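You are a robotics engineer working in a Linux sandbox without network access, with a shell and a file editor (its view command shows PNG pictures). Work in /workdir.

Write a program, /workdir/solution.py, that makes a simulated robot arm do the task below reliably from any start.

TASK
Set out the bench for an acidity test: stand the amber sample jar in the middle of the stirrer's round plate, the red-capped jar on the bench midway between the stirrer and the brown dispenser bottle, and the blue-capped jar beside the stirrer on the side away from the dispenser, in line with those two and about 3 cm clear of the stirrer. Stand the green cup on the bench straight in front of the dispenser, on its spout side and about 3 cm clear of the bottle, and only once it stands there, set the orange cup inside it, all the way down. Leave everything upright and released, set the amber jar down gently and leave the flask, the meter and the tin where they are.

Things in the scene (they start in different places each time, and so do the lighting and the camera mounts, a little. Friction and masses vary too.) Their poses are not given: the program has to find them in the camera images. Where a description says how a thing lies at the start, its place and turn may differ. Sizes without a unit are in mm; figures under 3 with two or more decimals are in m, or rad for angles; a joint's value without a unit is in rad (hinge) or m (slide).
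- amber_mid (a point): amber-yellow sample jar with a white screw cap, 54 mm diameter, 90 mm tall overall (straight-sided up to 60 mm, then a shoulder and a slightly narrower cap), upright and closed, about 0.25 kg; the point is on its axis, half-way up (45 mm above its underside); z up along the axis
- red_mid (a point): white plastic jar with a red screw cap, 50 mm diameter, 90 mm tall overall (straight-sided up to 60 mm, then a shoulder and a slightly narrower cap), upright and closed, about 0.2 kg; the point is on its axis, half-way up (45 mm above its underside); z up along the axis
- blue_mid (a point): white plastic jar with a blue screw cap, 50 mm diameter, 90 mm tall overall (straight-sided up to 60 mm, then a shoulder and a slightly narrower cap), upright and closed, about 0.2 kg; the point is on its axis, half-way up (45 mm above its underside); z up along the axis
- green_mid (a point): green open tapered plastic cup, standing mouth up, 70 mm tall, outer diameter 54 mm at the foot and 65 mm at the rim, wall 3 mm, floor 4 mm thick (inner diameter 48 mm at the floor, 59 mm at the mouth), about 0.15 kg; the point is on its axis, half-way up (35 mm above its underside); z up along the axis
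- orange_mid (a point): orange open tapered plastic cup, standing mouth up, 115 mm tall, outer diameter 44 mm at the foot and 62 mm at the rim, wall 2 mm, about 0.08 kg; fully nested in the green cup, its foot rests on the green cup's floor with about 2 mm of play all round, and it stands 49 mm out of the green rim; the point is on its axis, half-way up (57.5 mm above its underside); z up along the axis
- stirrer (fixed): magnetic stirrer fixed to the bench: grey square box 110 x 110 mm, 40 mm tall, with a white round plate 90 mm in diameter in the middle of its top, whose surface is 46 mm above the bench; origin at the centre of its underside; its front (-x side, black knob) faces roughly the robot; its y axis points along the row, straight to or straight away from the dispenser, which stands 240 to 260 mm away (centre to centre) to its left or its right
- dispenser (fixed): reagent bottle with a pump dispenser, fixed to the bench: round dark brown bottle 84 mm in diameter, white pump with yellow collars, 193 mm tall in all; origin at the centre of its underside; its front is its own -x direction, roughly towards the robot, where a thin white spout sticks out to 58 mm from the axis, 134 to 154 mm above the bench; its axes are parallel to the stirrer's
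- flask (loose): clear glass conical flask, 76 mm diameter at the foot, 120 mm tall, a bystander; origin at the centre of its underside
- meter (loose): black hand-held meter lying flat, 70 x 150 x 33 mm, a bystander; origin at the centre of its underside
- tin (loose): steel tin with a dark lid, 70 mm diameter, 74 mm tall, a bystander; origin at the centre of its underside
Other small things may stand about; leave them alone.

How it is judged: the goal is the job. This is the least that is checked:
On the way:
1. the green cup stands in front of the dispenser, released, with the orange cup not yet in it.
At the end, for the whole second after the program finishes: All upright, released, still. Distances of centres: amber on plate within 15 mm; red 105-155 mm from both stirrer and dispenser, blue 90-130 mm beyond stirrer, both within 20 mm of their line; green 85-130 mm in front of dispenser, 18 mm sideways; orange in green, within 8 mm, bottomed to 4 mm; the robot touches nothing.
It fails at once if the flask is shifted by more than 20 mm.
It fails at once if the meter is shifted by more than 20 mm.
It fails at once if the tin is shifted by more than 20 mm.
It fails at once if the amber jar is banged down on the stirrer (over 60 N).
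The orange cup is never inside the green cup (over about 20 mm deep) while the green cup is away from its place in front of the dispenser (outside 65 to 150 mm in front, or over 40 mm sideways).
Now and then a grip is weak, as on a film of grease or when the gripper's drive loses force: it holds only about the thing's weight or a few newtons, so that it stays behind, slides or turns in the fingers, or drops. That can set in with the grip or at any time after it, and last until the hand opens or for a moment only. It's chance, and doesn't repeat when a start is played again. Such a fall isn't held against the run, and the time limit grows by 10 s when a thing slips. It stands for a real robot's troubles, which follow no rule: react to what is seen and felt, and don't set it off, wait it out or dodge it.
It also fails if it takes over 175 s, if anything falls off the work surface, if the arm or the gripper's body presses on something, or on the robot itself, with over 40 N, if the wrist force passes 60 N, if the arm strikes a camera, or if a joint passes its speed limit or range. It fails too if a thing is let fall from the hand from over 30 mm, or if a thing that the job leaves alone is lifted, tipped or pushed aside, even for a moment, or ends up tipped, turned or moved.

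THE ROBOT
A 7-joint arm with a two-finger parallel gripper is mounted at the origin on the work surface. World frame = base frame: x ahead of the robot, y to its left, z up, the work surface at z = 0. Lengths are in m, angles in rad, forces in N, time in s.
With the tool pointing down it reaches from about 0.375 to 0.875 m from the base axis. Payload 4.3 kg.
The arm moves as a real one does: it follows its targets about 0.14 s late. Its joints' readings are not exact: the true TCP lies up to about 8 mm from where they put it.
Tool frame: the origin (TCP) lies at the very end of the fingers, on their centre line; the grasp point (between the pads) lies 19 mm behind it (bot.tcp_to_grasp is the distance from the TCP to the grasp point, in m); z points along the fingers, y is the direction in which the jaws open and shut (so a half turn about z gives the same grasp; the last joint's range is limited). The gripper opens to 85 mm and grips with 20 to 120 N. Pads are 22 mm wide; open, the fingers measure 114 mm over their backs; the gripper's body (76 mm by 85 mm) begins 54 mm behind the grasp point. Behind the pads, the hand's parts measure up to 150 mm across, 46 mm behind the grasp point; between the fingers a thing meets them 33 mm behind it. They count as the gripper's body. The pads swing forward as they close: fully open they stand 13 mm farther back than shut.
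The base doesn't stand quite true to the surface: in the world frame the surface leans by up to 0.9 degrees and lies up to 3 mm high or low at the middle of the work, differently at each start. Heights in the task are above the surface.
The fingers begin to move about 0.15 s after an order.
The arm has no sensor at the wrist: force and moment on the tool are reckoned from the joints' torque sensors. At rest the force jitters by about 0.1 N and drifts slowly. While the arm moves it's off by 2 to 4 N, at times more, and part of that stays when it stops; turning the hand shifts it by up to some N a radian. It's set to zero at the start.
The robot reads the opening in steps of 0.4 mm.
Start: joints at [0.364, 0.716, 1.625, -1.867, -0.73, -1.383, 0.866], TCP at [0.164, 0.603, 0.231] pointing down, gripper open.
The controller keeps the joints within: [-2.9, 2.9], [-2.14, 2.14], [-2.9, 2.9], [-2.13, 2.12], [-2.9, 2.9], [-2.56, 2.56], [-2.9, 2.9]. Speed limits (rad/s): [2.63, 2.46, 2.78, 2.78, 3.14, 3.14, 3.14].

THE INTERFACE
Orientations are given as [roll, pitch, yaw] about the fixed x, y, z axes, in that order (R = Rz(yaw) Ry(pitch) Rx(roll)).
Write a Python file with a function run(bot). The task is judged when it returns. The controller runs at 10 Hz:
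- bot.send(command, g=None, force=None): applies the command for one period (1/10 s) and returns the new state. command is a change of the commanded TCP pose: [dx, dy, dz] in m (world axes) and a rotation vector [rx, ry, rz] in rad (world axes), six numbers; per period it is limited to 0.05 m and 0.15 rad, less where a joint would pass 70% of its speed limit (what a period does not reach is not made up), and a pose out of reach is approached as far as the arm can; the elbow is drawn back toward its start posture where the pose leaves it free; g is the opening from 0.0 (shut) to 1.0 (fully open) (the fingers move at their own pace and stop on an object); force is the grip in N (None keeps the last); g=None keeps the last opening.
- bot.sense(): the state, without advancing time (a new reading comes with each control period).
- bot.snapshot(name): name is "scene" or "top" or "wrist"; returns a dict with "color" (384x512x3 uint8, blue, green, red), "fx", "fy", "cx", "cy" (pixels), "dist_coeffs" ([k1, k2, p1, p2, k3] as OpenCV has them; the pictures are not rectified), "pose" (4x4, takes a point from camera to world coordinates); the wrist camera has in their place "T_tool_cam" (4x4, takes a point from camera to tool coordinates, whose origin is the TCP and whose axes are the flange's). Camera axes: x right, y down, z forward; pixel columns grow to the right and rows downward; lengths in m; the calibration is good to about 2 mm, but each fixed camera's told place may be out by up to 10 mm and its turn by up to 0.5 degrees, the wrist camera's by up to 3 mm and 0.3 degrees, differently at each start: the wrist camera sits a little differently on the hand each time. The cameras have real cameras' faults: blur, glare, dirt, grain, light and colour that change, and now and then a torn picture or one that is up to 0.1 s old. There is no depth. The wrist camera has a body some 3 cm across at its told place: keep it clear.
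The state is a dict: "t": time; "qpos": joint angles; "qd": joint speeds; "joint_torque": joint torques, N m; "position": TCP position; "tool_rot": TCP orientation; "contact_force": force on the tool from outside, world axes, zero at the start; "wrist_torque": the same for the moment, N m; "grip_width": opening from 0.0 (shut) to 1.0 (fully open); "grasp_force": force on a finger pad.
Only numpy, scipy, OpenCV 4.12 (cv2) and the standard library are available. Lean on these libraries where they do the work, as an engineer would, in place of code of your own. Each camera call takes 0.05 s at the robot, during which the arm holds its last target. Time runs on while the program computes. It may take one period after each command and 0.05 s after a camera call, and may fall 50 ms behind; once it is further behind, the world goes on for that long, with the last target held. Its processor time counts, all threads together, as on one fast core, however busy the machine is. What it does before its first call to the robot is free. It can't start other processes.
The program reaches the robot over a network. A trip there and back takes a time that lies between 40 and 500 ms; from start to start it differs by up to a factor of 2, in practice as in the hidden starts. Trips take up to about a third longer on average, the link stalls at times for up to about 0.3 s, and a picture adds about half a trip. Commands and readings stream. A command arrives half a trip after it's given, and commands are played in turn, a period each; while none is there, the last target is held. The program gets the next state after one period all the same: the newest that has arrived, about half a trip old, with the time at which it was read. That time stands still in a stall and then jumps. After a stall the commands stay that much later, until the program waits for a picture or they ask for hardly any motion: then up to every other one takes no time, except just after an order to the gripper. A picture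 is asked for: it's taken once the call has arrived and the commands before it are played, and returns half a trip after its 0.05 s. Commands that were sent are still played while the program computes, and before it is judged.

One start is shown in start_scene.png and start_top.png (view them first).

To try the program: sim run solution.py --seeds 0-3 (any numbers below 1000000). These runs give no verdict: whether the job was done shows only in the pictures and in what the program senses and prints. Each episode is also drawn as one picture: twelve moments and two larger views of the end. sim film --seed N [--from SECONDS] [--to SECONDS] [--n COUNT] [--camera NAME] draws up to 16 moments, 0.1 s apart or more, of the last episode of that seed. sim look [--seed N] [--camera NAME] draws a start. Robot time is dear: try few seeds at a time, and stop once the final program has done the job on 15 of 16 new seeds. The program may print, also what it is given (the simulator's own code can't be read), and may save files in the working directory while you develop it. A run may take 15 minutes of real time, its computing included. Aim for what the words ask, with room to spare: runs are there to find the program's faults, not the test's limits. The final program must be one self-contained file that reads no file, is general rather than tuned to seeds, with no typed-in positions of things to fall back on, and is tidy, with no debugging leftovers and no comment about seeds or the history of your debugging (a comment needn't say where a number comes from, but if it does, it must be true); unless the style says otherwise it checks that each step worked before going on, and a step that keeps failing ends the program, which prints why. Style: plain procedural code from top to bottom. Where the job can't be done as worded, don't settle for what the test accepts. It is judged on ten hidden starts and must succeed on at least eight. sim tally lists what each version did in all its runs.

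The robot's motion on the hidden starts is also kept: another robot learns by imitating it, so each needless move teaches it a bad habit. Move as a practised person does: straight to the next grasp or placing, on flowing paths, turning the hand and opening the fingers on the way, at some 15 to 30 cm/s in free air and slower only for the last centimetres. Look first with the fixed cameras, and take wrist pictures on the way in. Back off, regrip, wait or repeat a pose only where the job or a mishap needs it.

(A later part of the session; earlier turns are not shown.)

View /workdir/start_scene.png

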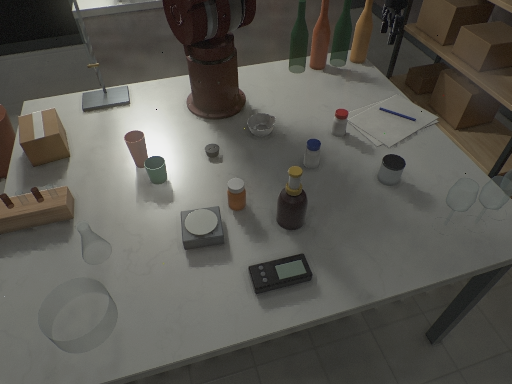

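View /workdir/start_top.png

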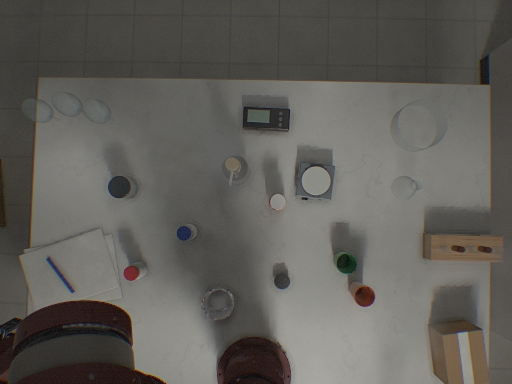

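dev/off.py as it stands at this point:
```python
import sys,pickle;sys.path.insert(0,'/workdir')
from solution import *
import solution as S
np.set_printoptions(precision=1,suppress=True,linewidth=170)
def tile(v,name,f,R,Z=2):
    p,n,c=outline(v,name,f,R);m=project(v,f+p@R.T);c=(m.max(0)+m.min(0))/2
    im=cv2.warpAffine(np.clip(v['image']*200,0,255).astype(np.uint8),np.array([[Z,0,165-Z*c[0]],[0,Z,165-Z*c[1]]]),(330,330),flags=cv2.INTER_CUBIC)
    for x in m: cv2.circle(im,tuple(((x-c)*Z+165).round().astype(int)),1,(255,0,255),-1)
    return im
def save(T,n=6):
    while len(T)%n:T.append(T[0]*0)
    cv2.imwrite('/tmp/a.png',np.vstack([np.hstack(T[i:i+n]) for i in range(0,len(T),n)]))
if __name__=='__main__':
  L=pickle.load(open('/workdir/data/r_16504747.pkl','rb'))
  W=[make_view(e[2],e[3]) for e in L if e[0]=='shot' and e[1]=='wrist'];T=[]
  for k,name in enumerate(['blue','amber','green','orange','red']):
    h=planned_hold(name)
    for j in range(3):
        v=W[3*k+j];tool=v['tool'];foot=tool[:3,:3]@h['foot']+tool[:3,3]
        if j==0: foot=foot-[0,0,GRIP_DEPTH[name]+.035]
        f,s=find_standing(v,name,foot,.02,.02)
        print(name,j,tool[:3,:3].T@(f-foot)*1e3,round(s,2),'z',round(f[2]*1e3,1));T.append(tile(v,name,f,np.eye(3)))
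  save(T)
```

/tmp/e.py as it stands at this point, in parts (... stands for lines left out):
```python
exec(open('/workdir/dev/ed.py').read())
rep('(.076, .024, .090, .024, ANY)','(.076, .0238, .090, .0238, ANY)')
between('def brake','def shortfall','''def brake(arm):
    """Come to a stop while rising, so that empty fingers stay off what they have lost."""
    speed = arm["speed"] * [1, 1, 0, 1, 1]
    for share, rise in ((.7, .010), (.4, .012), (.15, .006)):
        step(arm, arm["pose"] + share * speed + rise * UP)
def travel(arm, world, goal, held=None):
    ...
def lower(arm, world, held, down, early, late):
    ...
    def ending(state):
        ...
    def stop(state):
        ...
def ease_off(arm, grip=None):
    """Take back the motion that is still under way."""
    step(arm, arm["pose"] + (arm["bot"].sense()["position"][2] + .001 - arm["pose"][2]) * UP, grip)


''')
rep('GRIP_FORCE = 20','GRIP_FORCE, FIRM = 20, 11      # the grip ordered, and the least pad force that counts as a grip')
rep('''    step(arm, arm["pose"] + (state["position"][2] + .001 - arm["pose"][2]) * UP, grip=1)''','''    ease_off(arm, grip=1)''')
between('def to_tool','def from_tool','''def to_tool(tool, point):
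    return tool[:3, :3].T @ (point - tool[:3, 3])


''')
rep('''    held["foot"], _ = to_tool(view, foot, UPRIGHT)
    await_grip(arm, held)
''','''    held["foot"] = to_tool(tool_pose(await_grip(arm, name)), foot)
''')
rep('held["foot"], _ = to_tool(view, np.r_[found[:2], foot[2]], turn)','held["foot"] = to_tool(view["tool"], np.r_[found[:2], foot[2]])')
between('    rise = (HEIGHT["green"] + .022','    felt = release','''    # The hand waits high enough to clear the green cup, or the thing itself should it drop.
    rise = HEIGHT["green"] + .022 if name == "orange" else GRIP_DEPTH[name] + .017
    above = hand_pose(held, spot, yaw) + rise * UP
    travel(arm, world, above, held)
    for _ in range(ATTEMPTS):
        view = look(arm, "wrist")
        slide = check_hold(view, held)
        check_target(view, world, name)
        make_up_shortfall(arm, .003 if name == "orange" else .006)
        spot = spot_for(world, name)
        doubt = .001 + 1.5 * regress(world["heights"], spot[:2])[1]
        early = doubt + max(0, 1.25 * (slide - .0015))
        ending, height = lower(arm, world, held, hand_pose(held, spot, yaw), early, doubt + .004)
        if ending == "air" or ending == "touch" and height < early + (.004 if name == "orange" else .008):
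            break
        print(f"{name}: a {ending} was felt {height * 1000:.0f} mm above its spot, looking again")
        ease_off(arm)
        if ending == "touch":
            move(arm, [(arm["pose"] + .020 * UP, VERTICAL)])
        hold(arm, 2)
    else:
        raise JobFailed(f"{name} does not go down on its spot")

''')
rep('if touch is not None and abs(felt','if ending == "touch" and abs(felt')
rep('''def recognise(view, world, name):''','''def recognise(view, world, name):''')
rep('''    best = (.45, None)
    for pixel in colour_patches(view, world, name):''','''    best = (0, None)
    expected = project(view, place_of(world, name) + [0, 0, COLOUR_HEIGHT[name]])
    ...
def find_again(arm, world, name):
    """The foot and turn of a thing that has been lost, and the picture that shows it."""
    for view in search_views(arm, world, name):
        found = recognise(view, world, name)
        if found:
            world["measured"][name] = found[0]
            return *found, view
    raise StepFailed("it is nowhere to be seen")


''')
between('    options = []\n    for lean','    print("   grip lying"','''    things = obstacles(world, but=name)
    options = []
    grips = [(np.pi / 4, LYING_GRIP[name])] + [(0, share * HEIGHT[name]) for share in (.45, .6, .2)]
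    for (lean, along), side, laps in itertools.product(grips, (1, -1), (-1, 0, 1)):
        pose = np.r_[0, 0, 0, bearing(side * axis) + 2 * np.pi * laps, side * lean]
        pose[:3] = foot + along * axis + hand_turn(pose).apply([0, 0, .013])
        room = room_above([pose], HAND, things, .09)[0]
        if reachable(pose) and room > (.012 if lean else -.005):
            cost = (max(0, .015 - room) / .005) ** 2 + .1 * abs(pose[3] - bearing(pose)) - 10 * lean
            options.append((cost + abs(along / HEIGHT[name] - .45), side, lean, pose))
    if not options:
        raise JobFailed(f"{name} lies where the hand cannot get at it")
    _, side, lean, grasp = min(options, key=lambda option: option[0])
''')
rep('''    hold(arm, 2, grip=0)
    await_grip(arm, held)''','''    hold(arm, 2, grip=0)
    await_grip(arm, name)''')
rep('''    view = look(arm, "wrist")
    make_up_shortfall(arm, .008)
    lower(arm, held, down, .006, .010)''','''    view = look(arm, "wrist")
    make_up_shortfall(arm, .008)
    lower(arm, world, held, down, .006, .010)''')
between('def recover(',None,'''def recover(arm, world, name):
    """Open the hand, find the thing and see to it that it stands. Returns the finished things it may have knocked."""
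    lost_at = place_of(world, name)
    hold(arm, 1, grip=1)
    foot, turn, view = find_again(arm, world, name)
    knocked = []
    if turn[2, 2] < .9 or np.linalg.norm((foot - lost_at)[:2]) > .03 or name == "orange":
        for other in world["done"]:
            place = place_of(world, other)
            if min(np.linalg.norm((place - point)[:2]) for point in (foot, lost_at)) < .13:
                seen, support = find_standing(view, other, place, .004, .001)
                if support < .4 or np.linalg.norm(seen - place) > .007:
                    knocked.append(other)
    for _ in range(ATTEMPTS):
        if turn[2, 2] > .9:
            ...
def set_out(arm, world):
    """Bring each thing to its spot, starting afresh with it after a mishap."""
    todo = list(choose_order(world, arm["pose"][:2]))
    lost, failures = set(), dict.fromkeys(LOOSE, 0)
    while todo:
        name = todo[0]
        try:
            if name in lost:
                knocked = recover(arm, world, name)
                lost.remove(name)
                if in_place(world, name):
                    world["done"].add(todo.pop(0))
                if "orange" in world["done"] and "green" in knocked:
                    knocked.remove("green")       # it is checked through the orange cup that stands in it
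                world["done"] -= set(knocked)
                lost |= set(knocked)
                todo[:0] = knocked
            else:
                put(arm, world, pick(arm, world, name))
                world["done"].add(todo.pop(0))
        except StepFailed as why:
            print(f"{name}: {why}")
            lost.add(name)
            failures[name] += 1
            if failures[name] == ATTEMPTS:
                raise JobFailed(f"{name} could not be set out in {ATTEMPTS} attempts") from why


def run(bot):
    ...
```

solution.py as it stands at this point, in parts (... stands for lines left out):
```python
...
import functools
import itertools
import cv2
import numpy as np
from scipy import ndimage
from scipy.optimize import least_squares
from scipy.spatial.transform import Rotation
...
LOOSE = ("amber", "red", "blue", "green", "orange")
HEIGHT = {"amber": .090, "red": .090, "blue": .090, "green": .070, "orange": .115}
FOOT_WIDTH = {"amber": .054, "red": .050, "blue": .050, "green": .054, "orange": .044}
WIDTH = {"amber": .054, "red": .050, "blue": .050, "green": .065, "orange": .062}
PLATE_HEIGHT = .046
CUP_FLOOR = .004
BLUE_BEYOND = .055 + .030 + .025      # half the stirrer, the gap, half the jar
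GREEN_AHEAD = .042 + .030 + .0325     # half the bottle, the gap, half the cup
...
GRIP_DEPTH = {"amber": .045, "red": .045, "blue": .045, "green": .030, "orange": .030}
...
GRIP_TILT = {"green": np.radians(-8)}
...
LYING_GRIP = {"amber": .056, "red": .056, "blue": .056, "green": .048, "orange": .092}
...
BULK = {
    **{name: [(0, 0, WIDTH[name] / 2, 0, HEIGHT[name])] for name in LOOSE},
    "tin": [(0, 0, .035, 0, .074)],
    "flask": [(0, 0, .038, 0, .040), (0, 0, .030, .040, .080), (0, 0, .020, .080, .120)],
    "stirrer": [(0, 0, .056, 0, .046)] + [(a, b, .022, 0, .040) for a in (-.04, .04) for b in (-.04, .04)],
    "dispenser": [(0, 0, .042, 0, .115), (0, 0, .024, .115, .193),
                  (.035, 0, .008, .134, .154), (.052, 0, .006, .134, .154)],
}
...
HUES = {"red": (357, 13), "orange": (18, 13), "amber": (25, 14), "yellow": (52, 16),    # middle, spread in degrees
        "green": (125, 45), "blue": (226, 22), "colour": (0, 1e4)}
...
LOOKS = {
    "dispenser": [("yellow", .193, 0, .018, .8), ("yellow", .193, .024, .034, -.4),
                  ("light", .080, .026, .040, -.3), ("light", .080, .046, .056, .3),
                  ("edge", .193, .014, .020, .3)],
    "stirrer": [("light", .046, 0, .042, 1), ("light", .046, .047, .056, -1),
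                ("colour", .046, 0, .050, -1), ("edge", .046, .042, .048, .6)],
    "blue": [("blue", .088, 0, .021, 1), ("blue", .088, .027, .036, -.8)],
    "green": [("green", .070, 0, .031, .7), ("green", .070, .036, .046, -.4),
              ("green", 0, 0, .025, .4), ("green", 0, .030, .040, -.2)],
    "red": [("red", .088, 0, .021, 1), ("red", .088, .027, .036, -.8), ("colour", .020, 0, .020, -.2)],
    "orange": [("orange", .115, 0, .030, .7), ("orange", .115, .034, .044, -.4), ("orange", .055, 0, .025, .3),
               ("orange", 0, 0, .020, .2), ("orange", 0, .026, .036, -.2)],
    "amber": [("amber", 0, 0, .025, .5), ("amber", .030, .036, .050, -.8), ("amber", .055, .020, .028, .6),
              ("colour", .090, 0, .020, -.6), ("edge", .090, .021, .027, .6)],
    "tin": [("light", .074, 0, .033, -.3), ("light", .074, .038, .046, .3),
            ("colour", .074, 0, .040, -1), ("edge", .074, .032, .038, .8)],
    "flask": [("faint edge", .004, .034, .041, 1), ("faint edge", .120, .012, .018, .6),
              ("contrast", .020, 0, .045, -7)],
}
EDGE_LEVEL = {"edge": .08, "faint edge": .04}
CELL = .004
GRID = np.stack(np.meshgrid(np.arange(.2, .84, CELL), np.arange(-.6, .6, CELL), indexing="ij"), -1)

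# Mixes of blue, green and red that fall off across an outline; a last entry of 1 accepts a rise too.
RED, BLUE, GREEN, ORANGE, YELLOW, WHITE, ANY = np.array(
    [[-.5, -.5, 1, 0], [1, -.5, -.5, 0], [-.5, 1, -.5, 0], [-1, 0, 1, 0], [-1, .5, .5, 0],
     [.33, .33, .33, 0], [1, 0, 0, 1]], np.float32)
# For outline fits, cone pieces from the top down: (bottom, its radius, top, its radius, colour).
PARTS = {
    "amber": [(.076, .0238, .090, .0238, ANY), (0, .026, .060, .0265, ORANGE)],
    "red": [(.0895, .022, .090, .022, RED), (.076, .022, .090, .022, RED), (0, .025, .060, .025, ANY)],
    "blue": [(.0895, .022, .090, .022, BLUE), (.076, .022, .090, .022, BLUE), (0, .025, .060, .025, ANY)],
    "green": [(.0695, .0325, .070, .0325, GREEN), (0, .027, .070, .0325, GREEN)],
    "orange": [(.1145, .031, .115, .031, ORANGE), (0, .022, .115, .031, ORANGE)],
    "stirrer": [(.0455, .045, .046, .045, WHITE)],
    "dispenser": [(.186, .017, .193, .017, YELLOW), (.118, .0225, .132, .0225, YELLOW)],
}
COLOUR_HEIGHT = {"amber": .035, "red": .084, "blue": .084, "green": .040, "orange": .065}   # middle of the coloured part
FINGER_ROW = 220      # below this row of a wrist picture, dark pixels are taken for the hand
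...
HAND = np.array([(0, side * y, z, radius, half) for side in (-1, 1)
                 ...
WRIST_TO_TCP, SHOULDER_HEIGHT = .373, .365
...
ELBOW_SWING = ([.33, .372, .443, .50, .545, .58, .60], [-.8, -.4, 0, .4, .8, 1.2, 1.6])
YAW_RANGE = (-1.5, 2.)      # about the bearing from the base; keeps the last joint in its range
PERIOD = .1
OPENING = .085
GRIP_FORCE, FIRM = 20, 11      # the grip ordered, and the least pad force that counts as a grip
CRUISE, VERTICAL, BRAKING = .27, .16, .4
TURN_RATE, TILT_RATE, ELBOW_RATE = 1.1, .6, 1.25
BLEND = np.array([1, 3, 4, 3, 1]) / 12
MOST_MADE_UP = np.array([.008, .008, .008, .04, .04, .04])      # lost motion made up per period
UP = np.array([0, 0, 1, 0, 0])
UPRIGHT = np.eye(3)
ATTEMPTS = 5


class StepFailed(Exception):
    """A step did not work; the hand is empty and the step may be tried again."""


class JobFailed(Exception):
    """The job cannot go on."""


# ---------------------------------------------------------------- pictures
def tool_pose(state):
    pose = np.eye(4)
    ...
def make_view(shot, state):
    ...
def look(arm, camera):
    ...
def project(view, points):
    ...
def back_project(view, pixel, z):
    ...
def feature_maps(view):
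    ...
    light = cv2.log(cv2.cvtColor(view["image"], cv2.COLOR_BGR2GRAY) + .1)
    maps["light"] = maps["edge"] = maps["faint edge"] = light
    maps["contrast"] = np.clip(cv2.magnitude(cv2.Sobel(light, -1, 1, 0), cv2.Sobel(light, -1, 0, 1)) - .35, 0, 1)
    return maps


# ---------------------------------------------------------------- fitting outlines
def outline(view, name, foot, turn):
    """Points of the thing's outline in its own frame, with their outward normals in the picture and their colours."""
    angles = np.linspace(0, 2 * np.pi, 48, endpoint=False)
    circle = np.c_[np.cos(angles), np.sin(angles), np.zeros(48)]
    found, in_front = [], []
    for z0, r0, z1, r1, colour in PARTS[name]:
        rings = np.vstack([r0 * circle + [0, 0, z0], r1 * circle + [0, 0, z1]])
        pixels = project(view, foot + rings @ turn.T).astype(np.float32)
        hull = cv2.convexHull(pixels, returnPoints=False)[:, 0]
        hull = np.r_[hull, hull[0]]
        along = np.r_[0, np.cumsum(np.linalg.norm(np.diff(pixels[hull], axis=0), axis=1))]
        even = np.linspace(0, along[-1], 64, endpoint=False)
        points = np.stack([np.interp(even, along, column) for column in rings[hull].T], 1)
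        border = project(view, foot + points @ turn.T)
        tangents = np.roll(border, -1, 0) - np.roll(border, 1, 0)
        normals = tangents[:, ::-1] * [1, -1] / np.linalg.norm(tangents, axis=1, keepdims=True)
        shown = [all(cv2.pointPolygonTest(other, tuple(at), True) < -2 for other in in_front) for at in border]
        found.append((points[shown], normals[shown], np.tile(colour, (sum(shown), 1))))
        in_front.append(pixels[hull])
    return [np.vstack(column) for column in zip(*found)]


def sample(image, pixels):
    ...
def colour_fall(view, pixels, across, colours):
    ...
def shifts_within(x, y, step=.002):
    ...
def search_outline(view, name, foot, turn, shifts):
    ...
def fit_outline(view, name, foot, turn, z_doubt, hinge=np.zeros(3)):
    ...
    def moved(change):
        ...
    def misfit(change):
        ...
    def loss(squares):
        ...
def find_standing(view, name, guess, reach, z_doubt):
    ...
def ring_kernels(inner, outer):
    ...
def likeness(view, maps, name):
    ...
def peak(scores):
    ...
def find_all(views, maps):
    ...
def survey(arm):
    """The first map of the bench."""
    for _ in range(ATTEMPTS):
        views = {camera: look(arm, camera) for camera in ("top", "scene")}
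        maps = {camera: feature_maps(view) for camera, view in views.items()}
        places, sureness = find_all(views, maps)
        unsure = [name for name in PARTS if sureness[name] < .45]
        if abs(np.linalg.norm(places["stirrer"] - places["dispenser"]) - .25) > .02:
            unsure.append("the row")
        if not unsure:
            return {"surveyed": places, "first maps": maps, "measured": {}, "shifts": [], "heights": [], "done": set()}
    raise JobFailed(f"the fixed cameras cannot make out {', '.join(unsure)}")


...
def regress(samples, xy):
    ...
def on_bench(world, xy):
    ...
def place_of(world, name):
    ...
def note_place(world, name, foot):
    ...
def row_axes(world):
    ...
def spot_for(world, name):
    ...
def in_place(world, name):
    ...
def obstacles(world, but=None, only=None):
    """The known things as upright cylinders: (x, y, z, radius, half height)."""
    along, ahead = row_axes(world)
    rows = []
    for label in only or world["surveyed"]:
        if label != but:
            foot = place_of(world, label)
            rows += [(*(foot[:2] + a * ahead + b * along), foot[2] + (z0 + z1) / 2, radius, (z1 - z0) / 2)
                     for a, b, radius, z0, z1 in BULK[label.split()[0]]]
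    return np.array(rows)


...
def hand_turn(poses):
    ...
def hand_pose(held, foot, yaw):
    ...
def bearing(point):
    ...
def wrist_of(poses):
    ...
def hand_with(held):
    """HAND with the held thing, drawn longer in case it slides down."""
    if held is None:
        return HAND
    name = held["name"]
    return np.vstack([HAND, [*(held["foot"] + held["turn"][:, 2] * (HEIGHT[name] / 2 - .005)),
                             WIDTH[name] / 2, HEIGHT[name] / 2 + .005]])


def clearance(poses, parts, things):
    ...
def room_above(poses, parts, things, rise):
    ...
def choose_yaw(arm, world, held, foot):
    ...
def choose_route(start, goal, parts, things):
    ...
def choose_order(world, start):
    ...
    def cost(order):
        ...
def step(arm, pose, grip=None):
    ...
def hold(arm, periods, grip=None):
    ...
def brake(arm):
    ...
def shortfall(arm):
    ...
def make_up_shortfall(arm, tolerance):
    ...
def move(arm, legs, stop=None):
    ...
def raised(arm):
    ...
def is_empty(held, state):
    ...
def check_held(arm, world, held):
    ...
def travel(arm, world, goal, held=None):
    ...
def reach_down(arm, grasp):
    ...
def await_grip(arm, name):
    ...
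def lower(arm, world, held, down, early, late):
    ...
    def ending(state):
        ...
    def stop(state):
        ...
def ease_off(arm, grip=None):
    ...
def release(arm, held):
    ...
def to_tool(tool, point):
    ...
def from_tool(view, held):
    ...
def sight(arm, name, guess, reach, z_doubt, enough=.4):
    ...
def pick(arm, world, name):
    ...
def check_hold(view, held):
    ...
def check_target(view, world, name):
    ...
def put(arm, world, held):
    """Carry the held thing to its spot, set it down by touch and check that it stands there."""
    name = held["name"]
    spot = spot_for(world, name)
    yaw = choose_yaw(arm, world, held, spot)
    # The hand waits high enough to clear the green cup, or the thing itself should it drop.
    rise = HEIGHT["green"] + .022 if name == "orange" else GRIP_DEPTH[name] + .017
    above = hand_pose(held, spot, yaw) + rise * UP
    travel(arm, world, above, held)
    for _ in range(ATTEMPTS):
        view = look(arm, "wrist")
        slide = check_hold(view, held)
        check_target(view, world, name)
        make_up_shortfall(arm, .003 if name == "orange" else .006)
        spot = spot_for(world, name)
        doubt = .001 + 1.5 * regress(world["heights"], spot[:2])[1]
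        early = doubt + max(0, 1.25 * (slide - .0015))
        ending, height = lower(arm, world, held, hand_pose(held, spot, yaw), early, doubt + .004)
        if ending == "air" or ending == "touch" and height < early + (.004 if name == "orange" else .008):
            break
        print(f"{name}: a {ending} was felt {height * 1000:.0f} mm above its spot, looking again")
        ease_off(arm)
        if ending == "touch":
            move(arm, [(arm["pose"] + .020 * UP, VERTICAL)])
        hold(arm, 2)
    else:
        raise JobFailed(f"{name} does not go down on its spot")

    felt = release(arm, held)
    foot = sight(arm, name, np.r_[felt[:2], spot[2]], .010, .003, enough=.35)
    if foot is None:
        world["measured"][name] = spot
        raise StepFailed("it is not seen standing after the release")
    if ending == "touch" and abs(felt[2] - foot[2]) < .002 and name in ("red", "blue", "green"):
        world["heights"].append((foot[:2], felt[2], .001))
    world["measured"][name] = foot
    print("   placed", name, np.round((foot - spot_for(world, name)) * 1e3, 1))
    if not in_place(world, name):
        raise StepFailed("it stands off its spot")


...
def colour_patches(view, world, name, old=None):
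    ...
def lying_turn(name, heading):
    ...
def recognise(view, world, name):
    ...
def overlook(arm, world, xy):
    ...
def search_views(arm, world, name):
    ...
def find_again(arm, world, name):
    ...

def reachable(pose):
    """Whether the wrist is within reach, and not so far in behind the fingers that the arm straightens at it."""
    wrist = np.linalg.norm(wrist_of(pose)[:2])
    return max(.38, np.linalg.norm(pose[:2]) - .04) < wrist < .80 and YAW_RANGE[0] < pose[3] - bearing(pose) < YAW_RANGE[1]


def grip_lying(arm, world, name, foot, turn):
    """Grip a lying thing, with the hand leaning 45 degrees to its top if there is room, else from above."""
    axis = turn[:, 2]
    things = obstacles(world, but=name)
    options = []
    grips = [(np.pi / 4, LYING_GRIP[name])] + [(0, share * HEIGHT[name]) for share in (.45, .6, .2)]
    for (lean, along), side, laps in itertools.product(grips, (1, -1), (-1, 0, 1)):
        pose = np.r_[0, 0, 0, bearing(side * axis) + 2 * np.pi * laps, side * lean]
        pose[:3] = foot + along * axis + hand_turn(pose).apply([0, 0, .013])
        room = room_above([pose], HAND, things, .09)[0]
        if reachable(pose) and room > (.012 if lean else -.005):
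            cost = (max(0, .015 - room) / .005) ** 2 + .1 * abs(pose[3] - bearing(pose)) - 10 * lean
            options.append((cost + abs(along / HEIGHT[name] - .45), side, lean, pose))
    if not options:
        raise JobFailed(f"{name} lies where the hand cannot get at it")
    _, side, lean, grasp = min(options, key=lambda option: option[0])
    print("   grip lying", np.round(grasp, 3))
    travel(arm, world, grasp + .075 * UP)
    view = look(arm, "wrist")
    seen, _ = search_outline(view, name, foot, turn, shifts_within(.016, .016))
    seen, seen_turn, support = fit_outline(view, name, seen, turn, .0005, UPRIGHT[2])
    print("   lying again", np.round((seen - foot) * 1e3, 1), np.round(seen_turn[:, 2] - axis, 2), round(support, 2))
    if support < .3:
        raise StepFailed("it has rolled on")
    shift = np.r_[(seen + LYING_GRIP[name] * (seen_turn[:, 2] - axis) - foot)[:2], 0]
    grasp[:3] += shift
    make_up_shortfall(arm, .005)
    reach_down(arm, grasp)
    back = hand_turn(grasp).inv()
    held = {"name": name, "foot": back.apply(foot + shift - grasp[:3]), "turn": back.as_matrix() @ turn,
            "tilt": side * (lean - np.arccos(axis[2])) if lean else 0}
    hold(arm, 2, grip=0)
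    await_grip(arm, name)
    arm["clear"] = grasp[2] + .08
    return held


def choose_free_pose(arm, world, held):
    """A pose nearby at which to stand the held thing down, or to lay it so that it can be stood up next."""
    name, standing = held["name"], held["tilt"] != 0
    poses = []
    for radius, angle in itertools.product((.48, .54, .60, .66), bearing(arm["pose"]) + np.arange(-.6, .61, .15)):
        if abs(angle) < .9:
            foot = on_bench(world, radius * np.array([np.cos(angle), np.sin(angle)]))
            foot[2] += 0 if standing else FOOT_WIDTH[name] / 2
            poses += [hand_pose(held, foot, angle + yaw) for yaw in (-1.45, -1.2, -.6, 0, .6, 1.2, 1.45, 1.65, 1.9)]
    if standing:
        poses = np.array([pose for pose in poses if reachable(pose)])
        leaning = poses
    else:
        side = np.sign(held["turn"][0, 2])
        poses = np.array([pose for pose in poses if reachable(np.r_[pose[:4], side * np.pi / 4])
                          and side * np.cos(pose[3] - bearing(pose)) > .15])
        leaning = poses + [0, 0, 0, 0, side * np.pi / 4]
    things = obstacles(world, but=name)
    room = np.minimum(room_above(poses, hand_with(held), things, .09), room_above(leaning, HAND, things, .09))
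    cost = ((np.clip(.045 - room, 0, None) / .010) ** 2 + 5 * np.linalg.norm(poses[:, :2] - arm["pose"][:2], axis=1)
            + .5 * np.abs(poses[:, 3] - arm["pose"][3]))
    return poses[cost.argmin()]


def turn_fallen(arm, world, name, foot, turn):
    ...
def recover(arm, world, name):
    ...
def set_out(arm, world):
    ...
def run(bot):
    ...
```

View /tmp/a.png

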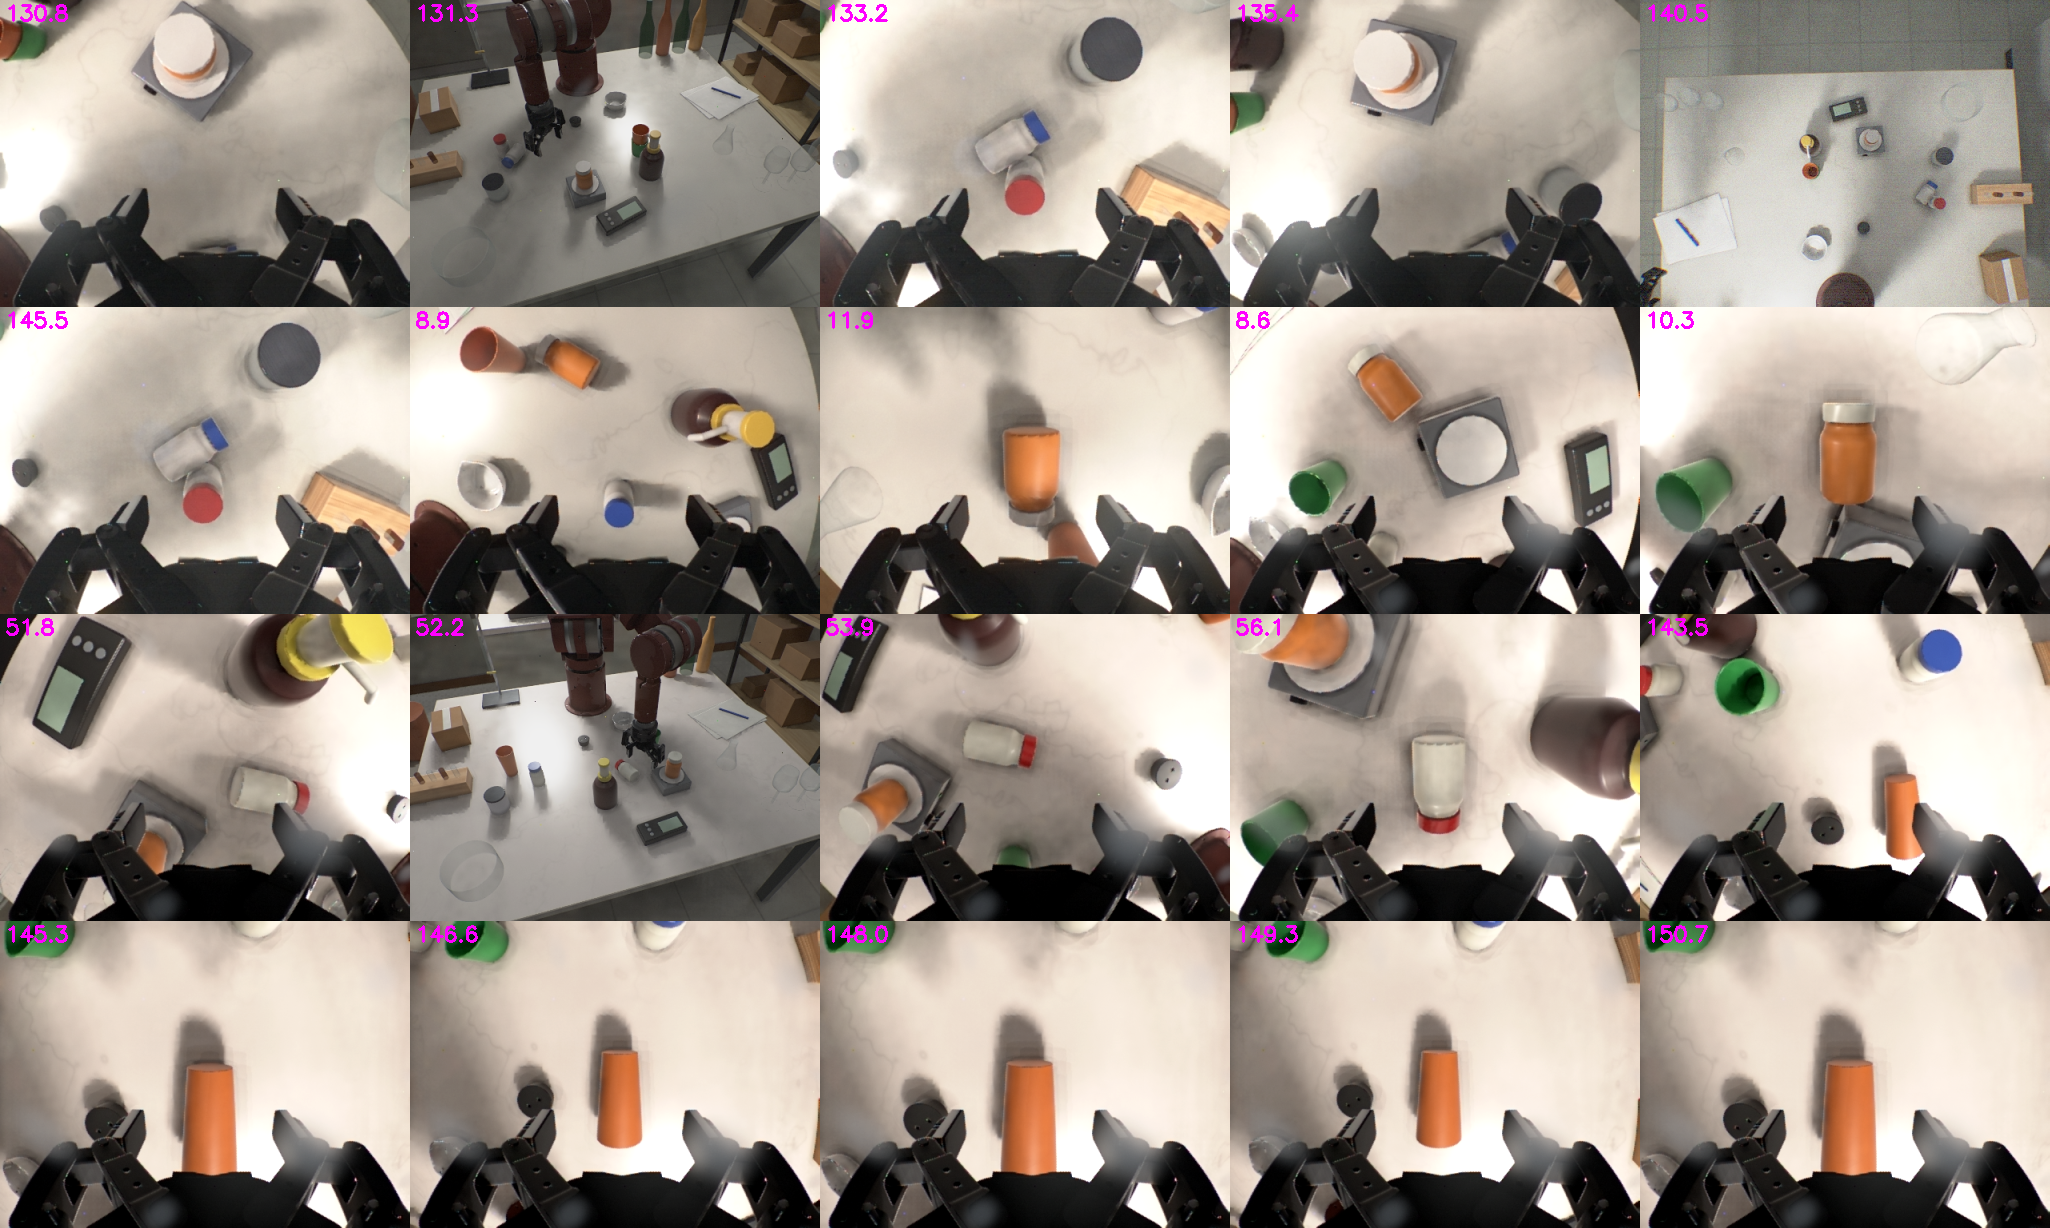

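```bash
cd /workdir; cat > /tmp/e.py <<'E'
exec(open('/workdir/dev/ed.py').read())
between('# For outline fits','COLOUR_HEIGHT','''# For outline fits, convex parts from the top down: (colour, [(height, radius), ...]).
JAR_BODY = [(0, .025), (.060, .025), (.074, .018)]
PARTS = {
    "amber": [(ANY, [(.076, .0238), (.090, .0238)]), (ORANGE, [(0, .026), (.060, .0265), (.074, .020)])],
    "red": [(RED, [(.090, .022)]), (RED, [(.076, .022), (.090, .022)]), (ANY, JAR_BODY)],
    "blue": [(BLUE, [(.090, .022)]), (BLUE, [(.076, .022), (.090, .022)]), (ANY, JAR_BODY)],
    "green": [(GREEN, [(.070, .0325)]), (GREEN, [(0, .027), (.070, .0325)])],
    "orange": [(ORANGE, [(.115, .031)]), (ORANGE, [(0, .022), (.115, .031)])],
    "stirrer": [(WHITE, [(.046, .045)])],
    "dispenser": [(YELLOW, [(.186, .017), (.193, .017)]), (YELLOW, [(.118, .0225), (.132, .0225)])],
}
''')
rep('''    for z0, r0, z1, r1, colour in PARTS[name]:
        rings = np.vstack([r0 * circle + [0, 0, z0], r1 * circle + [0, 0, z1]])
''','''    for colour, profile in PARTS[name]:
        if len(profile) == 1 and is_lying(turn):      # a top face seen edge on
            continue
        rings = np.vstack([radius * circle + [0, 0, z] for z, radius in profile])
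''')
rep('def outline(','''def is_lying(turn):
    return turn[2, 2] < .5


def outline(''')
rep('class JobFailed','''class Blocked(StepFailed):
    """A step may work once other things have been moved."""


class JobFailed''')
rep('"measured": {}, "shifts"','"measured": {}, "lying": {},\n                    "shifts"')
between('        if label != but:','    return np.array(rows)','''        if label == but:
            continue
        foot = place_of(world, label)
        if label in world["lying"]:
            rows += [(*(foot + share * HEIGHT[label] * world["lying"][label][:, 2]), WIDTH[label] / 2, WIDTH[label] / 2)
                     for share in (.2, .5, .8)]
        else:
            rows += [(*(foot[:2] + a * ahead + b * along), foot[2] + (z0 + z1) / 2, radius, (z1 - z0) / 2)
                     for a, b, radius, z0, z1 in BULK[label.split()[0]]]
''')
rep('''            world["measured"][name] = found[0]
''','''            world["measured"][name] = found[0]
            world["lying"].pop(name, None)
            if is_lying(found[1]):
                world["lying"][name] = found[1]
''')
between('def grip_lying','    print("   grip lying"','''def choose_lying_grip(world, name, foot, turn):
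    """A grasp of a lying thing, and the hand's tilt for setting it down.

    Best is a hand leaning 45 degrees to the thing's top, which can stand it up by leaning as far the
    other way. Any other grasp only serves to lay it somewhere better.
    """
    axis = turn[:, 2]
    things = obstacles(world, but=name)
    grips = [(np.pi / 4, LYING_GRIP[name], True)] + [
        (lean, share * HEIGHT[name], False) for lean, share in ((0, .45), (0, .6), (0, .2), (-.5, .2), (.5, .65))]
    options = []
    for (lean, along, stands), side, laps in itertools.product(grips, (1, -1), (-1, 0, 1)):
        pose = np.r_[0, 0, 0, bearing(side * axis) + 2 * np.pi * laps, side * lean]
        pose[:3] = foot + along * axis + hand_turn(pose).apply([0, 0, .013])
        room = room_above([pose], HAND, things, .09)[0]
        if reachable(pose) and room > (.012 if stands else -.003):
            cost = ((max(0, .015 - room) / .005) ** 2 + .1 * abs(pose[3] - bearing(pose))
                    + (-10 if stands else abs(lean) + abs(along / HEIGHT[name] - .45)))
            options.append((cost, pose, pose[4] - stands * side * np.arccos(axis[2])))
    if not options:
        raise Blocked("it lies where the hand cannot get at it")
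    return min(options, key=lambda option: option[0])[1:]


def grip_lying(arm, world, name, foot, turn):
    """Grip a lying thing. Returns how it sits in the hand."""
    axis = turn[:, 2]
    grasp, tilt = choose_lying_grip(world, name, foot, turn)
''')
rep('''as_matrix() @ turn,
            "tilt": side * (lean - np.arccos(axis[2])) if lean else 0}''','''as_matrix() @ turn, "tilt": tilt}''')
rep('grasp + .075 * UP','grasp + .09 * UP')
rep('name, standing = held["name"], held["tilt"] != 0','''name = held["name"]
    standing = not is_lying(hand_turn([0, 0, 0, 0, held["tilt"]]).as_matrix() @ held["turn"])''')
between('    poses = []\n    for radius','    if standing:','''    poses = []
    for radius, angle in itertools.product((.48, .54, .60, .66), np.arange(-.7, .71, .14)):
        foot = on_bench(world, radius * np.array([np.cos(angle), np.sin(angle)]))
        foot[2] += 0 if standing else FOOT_WIDTH[name] / 2
        poses += [hand_pose(held, foot, angle + yaw) for yaw in (-1.45, -1.2, -.6, 0, .6, 1.2, 1.45, 1.65, 1.9)]
''')
rep('leaning = poses + [0, 0, 0, 0, side * np.pi / 4]','leaning = np.c_[poses[:, :4], np.full(len(poses), side * np.pi / 4)]')
rep('''    view = look(arm, "wrist")
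    make_up_shortfall(arm, .008)''','''    make_up_shortfall(arm, .008)''')
rep('if turn[2, 2] < .9 or','if is_lying(turn) or')
rep('if turn[2, 2] > .9:','if not is_lying(turn):')
rep('''            failures[name] += 1
''','''            if isinstance(why, Blocked):
                todo.sort(key=lambda other: other == name or (name, other) == ("green", "orange"))
            failures[name] += 1
''')
done()
E
python3 /tmp/e.py; cat > dev/ev5.py <<'E'
import sys,time;sys.path.insert(0,'/workdir/dev')
from off import *
T=[]
for f,items in (('18041398',[('amber',8,28),('green',52,67),('orange',90,106),('blue',133,146)]),('18090561',[('amber',8,25),('red',51,71),('green',96,116),('orange',143,166)]),('17650093',[('amber',8,14)]),('17614551',[('amber',10,11)])):
    L=pickle.load(open(f'data/r_{f}.pkl','rb'))
    V={e[1]:make_view(e[2],e[3]) for e in L[:2]};p,_=find_all(V,{c:feature_maps(v) for c,v in V.items()})
    w={"surveyed":p,"measured":{},"lying":{},"shifts":[],"heights":[],"done":set()}
    for name,a,b in items:
        for e in L:
            if e[0]=='shot' and e[1]=='wrist' and a<e[3]['t']<b and e[3]['grasp_force']<1:
                v=make_view(e[2],e[3]);w['measured']={n:np.array([0,1.,0]) for n in LOOSE}
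                w['measured'][name]=np.r_[v['tool'][:2,3],0]
                t=time.process_time();print(f,name,e[3]['t']);r=recognise(v,w,name)
                if r: T.append(tile(v,name,*r,1.6)[40:290,40:290].copy())
                else: print('   NONE')
save(T,8)
E
python3 dev/ev5.py
```

View /tmp/a.png

```text
18041398 amber 8.9083
   recognise [469. 264.   1.] [0. 0. 1.] 0.41 0.22
   recognise [492. 236.  26.] [-0.7  0.8  0. ] 0.73 0.45
   recognise [444. 291.  26.] [ 0.7 -0.8  0. ] 0.65 0.3
   recognise [492. 236.  26.] [-0.7  0.8  0. ] 0.73 0.44
18041398 amber 11.875
   recognise [490. 234.  26.] [-0.7  0.8  0. ] 0.75 0.44
   recognise [490. 233.  26.] [-0.6  0.8  0. ] 0.54 0.3
   recognise [440. 291.  27.] [ 0.7 -0.7  0. ] 0.54 0.21
18041398 amber 21.9083
   recognise [427. 242.  26.] [ 0.6 -0.8  0. ] 0.8 0.49
   recognise [468. 180.  27.] [-0.5  0.8  0. ] 0.46 0.23
   recognise [427. 242.  26.] [ 0.6 -0.8  0. ] 0.79 0.49
18041398 amber 26.55
   recognise [419. 233.  26.] [ 0.6 -0.8  0. ] 0.87 0.58
   recognise [419. 233.  26.] [ 0.6 -0.8  0. ] 0.88 0.59
   recognise [425. 237.  27.] [ 0.5 -0.9  0. ] 0.41 0.2
18041398 green 53.6833
   recognise [ 500. -117.   26.] [ 0.3 -0.9  0.1] 1.0 0.45
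   recognise [ 500. -117.   26.] [ 0.3 -0.9  0.1] 1.0 0.45
   recognise [ 518. -188.   26.] [-0.1  1.   0.1] 0.55 0.19
18041398 green 55.6417
   recognise [ 496. -116.   26.] [ 0.3 -0.9  0.1] 1.0 0.59
   recognise [ 515. -185.   27.] [-0.1  1.   0.1] 0.47 0.19
   recognise [ 496. -116.   26.] [ 0.3 -0.9  0.1] 1.0 0.59
18041398 green 63.4417
   recognise [475. -62.  26.] [-0.  -1.   0.1] 1.0 0.63
   recognise [ 473. -135.   28.] [0.  1.  0.1] 0.36 0.15
   recognise [ 468. -133.   27.] [0.2 1.  0.1] 0.47 0.2
18041398 green 65.6333
   recognise [472. -63.  25.] [-0.  -1.   0.1] 0.98 0.42
   recognise [473. -63.  26.] [-0.  -1.   0.1] 0.81 0.34
   recognise [470. -63.  26.] [ 0.  -1.   0.1] 0.7 0.29
18041398 orange 91.5
   recognise [523. 206.  22.] [0.9 0.5 0.1] 0.92 0.75
   recognise [616. 273.  22.] [-0.7 -0.7  0.1] 0.5 0.31
   recognise [625. 258.  22.] [-0.9 -0.4  0.1] 0.52 0.27
18041398 orange 93.3917
   recognise [523. 206.  21.] [0.9 0.5 0.1] 0.92 0.74
   recognise [619. 273.  22.] [-0.8 -0.6  0.1] 0.44 0.21
   recognise [523. 205.  22.] [0.8 0.6 0.1] 0.44 0.23
18041398 orange 102.4083
   recognise [503. 203.  21.] [-0.3  1.   0.1] 1.0 0.85
   recognise [463. 311.  22.] [ 0.4 -0.9  0.1] 0.47 0.29
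   recognise [481. 316.  22.] [ 0.1 -1.   0.1] 0.48 0.25
18041398 orange 105.1167
   recognise [497. 213.  22.] [-0.3  1.   0.1] 0.45 0.21
   recognise [ 443. -472.   22.] [-0.1 -1.   0.1] 0.36 0.09
   NONE
18041398 blue 133.1917
   recognise [ 405. -317.   24.] [ 0.8 -0.6  0. ] 0.79 0.52
   recognise [ 405. -317.   25.] [ 0.8 -0.6  0. ] 0.79 0.52
   recognise [ 538. -414.   25.] [-0.8  0.6  0. ] 0.55 0.25
18041398 blue 135.3667
   recognise [ 412. -307.   25.] [ 0.7 -0.7  0. ] 0.44 0.11
   recognise [ 404. -318.   25.] [ 0.8 -0.6  0. ] 0.41 0.1
   NONE
18041398 blue 145.4917
   recognise [ 404. -316.   24.] [ 0.8 -0.6  0. ] 0.92 0.62
   recognise [ 404. -316.   24.] [ 0.8 -0.6  0. ] 0.92 0.62
   recognise [ 537. -415.   25.] [-0.8  0.6  0. ] 0.62 0.29
18090561 amber 8.6417
   recognise [552. 245.  26.] [-0.4  0.9  0. ] 0.52 0.25
   recognise [551. 245.  27.] [-0.4  0.9  0. ] 0.5 0.25
   recognise [516. 329.  26.] [ 0.4 -0.9  0. ] 0.48 0.22
18090561 amber 10.3417
   recognise [545. 258.  26.] [-0.4  0.9  0. ] 0.68 0.44
   recognise [545. 257.  26.] [-0.4  0.9  0. ] 0.67 0.43
   recognise [517. 320.  27.] [ 0.5 -0.9  0. ] 0.39 0.16
18090561 amber 19.6833
   recognise [451. 361.  27.] [-0.9  0.5  0. ] 0.98 0.73
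   recognise [451. 362.  27.] [-0.9  0.5  0. ] 0.98 0.73
   recognise [448. 358.  27.] [-0.8  0.5  0. ] 0.51 0.35
18090561 amber 24.175
   recognise [405. 379.  -0.] [0. 0. 1.] 0.39 0.16
   recognise [459. 348.  26.] [-0.9  0.5  0. ] 0.41 0.19
   recognise [362. 399.  27.] [ 0.9 -0.5  0. ] 0.44 0.21
   recognise [361. 396.  27.] [ 0.9 -0.4  0. ] 0.44 0.21
   recognise [405. 379.  -0.] [0. 0. 1.] 0.39 0.16
   recognise [442. 356.  25.] [-0.9  0.5  0. ] 0.6 0.34
   recognise [362. 399.  27.] [ 0.9 -0.5  0. ] 0.43 0.2
   recognise [361. 396.  27.] [ 0.9 -0.4  0. ] 0.44 0.21
18090561 red 51.7833
   recognise [573.  61.  24.] [-0.9 -0.4  0. ] 0.67 0.3
   recognise [577.  51.  23.] [-0.9 -0.3  0. ] 0.43 0.16
18090561 red 53.8917
   recognise [576.  62.  25.] [-0.9 -0.4  0. ] 0.86 0.6
   recognise [576.  62.  25.] [-0.9 -0.4  0. ] 0.85 0.59
   recognise [424.  -6.  25.] [0.9 0.4 0. ] 0.55 0.27
18090561 red 56.0667
   recognise [572.  62.  25.] [-0.9 -0.4  0. ] 0.69 0.37
   recognise [577.  50.  25.] [-1.  -0.3  0. ] 0.47 0.19
18090561 red 65.35
   recognise [488.  43.  26.] [ 0.1 -1.   0. ] 0.78 0.45
   recognise [488.  43.  26.] [ 0.1 -1.   0. ] 0.77 0.44
18090561 red 69.8917
   recognise [479.  38.  25.] [ 0.2 -1.   0. ] 0.68 0.41
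   recognise [483.  39.  25.] [ 0.1 -1.   0. ] 0.73 0.48
   recognise [ 508. -126.   26.] [-0.1  1.   0. ] 0.52 0.24
18090561 green 97.1583
   recognise [420.  72.   1.] [0. 0. 1.] 0.38 0.09
   recognise [442.  52.  25.] [-0.8  0.6  0.1] 0.97 0.39
   recognise [390. 103.  27.] [ 0.6 -0.8  0.1] 0.7 0.22
   recognise [384.  96.  27.] [ 0.8 -0.5  0.1] 0.7 0.22
18090561 green 99.275
   recognise [444.  54.  25.] [-0.8  0.7  0.1] 0.84 0.36
   recognise [393. 104.  27.] [ 0.6 -0.8  0.1] 0.55 0.16
   recognise [385.  97.  26.] [ 0.9 -0.5  0.1] 0.53 0.17
18090561 green 109.4833
   recognise [341. 334.  25.] [ 0.9 -0.4  0.1] 0.89 0.47
   recognise [402. 298.  27.] [-0.8  0.6  0.1] 0.48 0.19
   recognise [341. 334.  25.] [ 0.9 -0.4  0.1] 0.89 0.47
18090561 green 114.725
   recognise [340. 337.  24.] [ 0.9 -0.5  0.1] 0.89 0.35
   recognise [339. 335.  25.] [ 0.9 -0.4  0.1] 0.73 0.27
   recognise [410. 307.  27.] [-1.   0.3  0.1] 0.39 0.07
18090561 orange 143.5083
   recognise [ 344. -211.   21.] [-1.   0.2  0.1] 0.69 0.43
   recognise [ 224. -176.   22.] [ 0.9 -0.3  0.1] 0.39 0.18
18090561 orange 145.3
   recognise [ 337. -210.   22.] [-1.   0.2  0.1] 0.66 0.39
   recognise [ 227. -193.   22.] [ 1.  -0.1  0.1] 0.53 0.25
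18090561 orange 146.625
   recognise [ 342. -211.   20.] [-1.   0.2  0.1] 0.88 0.74
   recognise [ 222. -192.   22.] [ 1.  -0.1  0.1] 0.55 0.34
   recognise [ 226. -175.   22.] [ 0.9 -0.4  0.1] 0.48 0.27
18090561 orange 148.0167
   recognise [ 336. -210.   22.] [-1.   0.2  0.1] 0.7 0.42
   recognise [ 227. -193.   22.] [ 1.  -0.1  0.1] 0.45 0.21
18090561 orange 149.3083
   recognise [ 341. -211.   20.] [-1.   0.2  0.1] 0.98 0.84
   recognise [ 222. -192.   22.] [ 1.  -0.1  0.1] 0.52 0.32
18090561 orange 150.6667
   recognise [ 336. -209.   22.] [-1.   0.2  0.1] 0.69 0.41
   recognise [ 222. -192.   22.] [ 1.  -0.1  0.1] 0.45 0.21
18090561 orange 159.675
   recognise [ 356. -320.   21.] [-0.4 -0.9  0.1] 0.98 0.83
   recognise [ 303. -428.   23.] [0.5 0.8 0.1] 0.5 0.3
   recognise [ 356. -320.   21.] [-0.4 -0.9  0.1] 0.98 0.83
18090561 orange 164.8167
   recognise [ 361. -319.   22.] [-0.4 -0.9  0.1] 0.98 0.82
   recognise [ 361. -319.   22.] [-0.4 -0.9  0.1] 0.98 0.82
   recognise [ 362. -320.   22.] [-0.4 -0.9  0.1] 0.58 0.47
17650093 amber 8.175
   NONE
17650093 amber 10.4333
   recognise [452. 381.  26.] [-0.6  0.8  0. ] 0.75 0.48
   recognise [413. 436.  27.] [ 0.6 -0.8  0. ] 0.44 0.21
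   recognise [413. 436.  27.] [ 0.6 -0.8  0. ] 0.45 0.22
17650093 amber 13.6833
   recognise [451. 376.  26.] [-0.6  0.8  0. ] 0.72 0.5
   recognise [452. 377.  27.] [-0.6  0.8  0. ] 0.71 0.48
17614551 amber 10.5
   NONE
```

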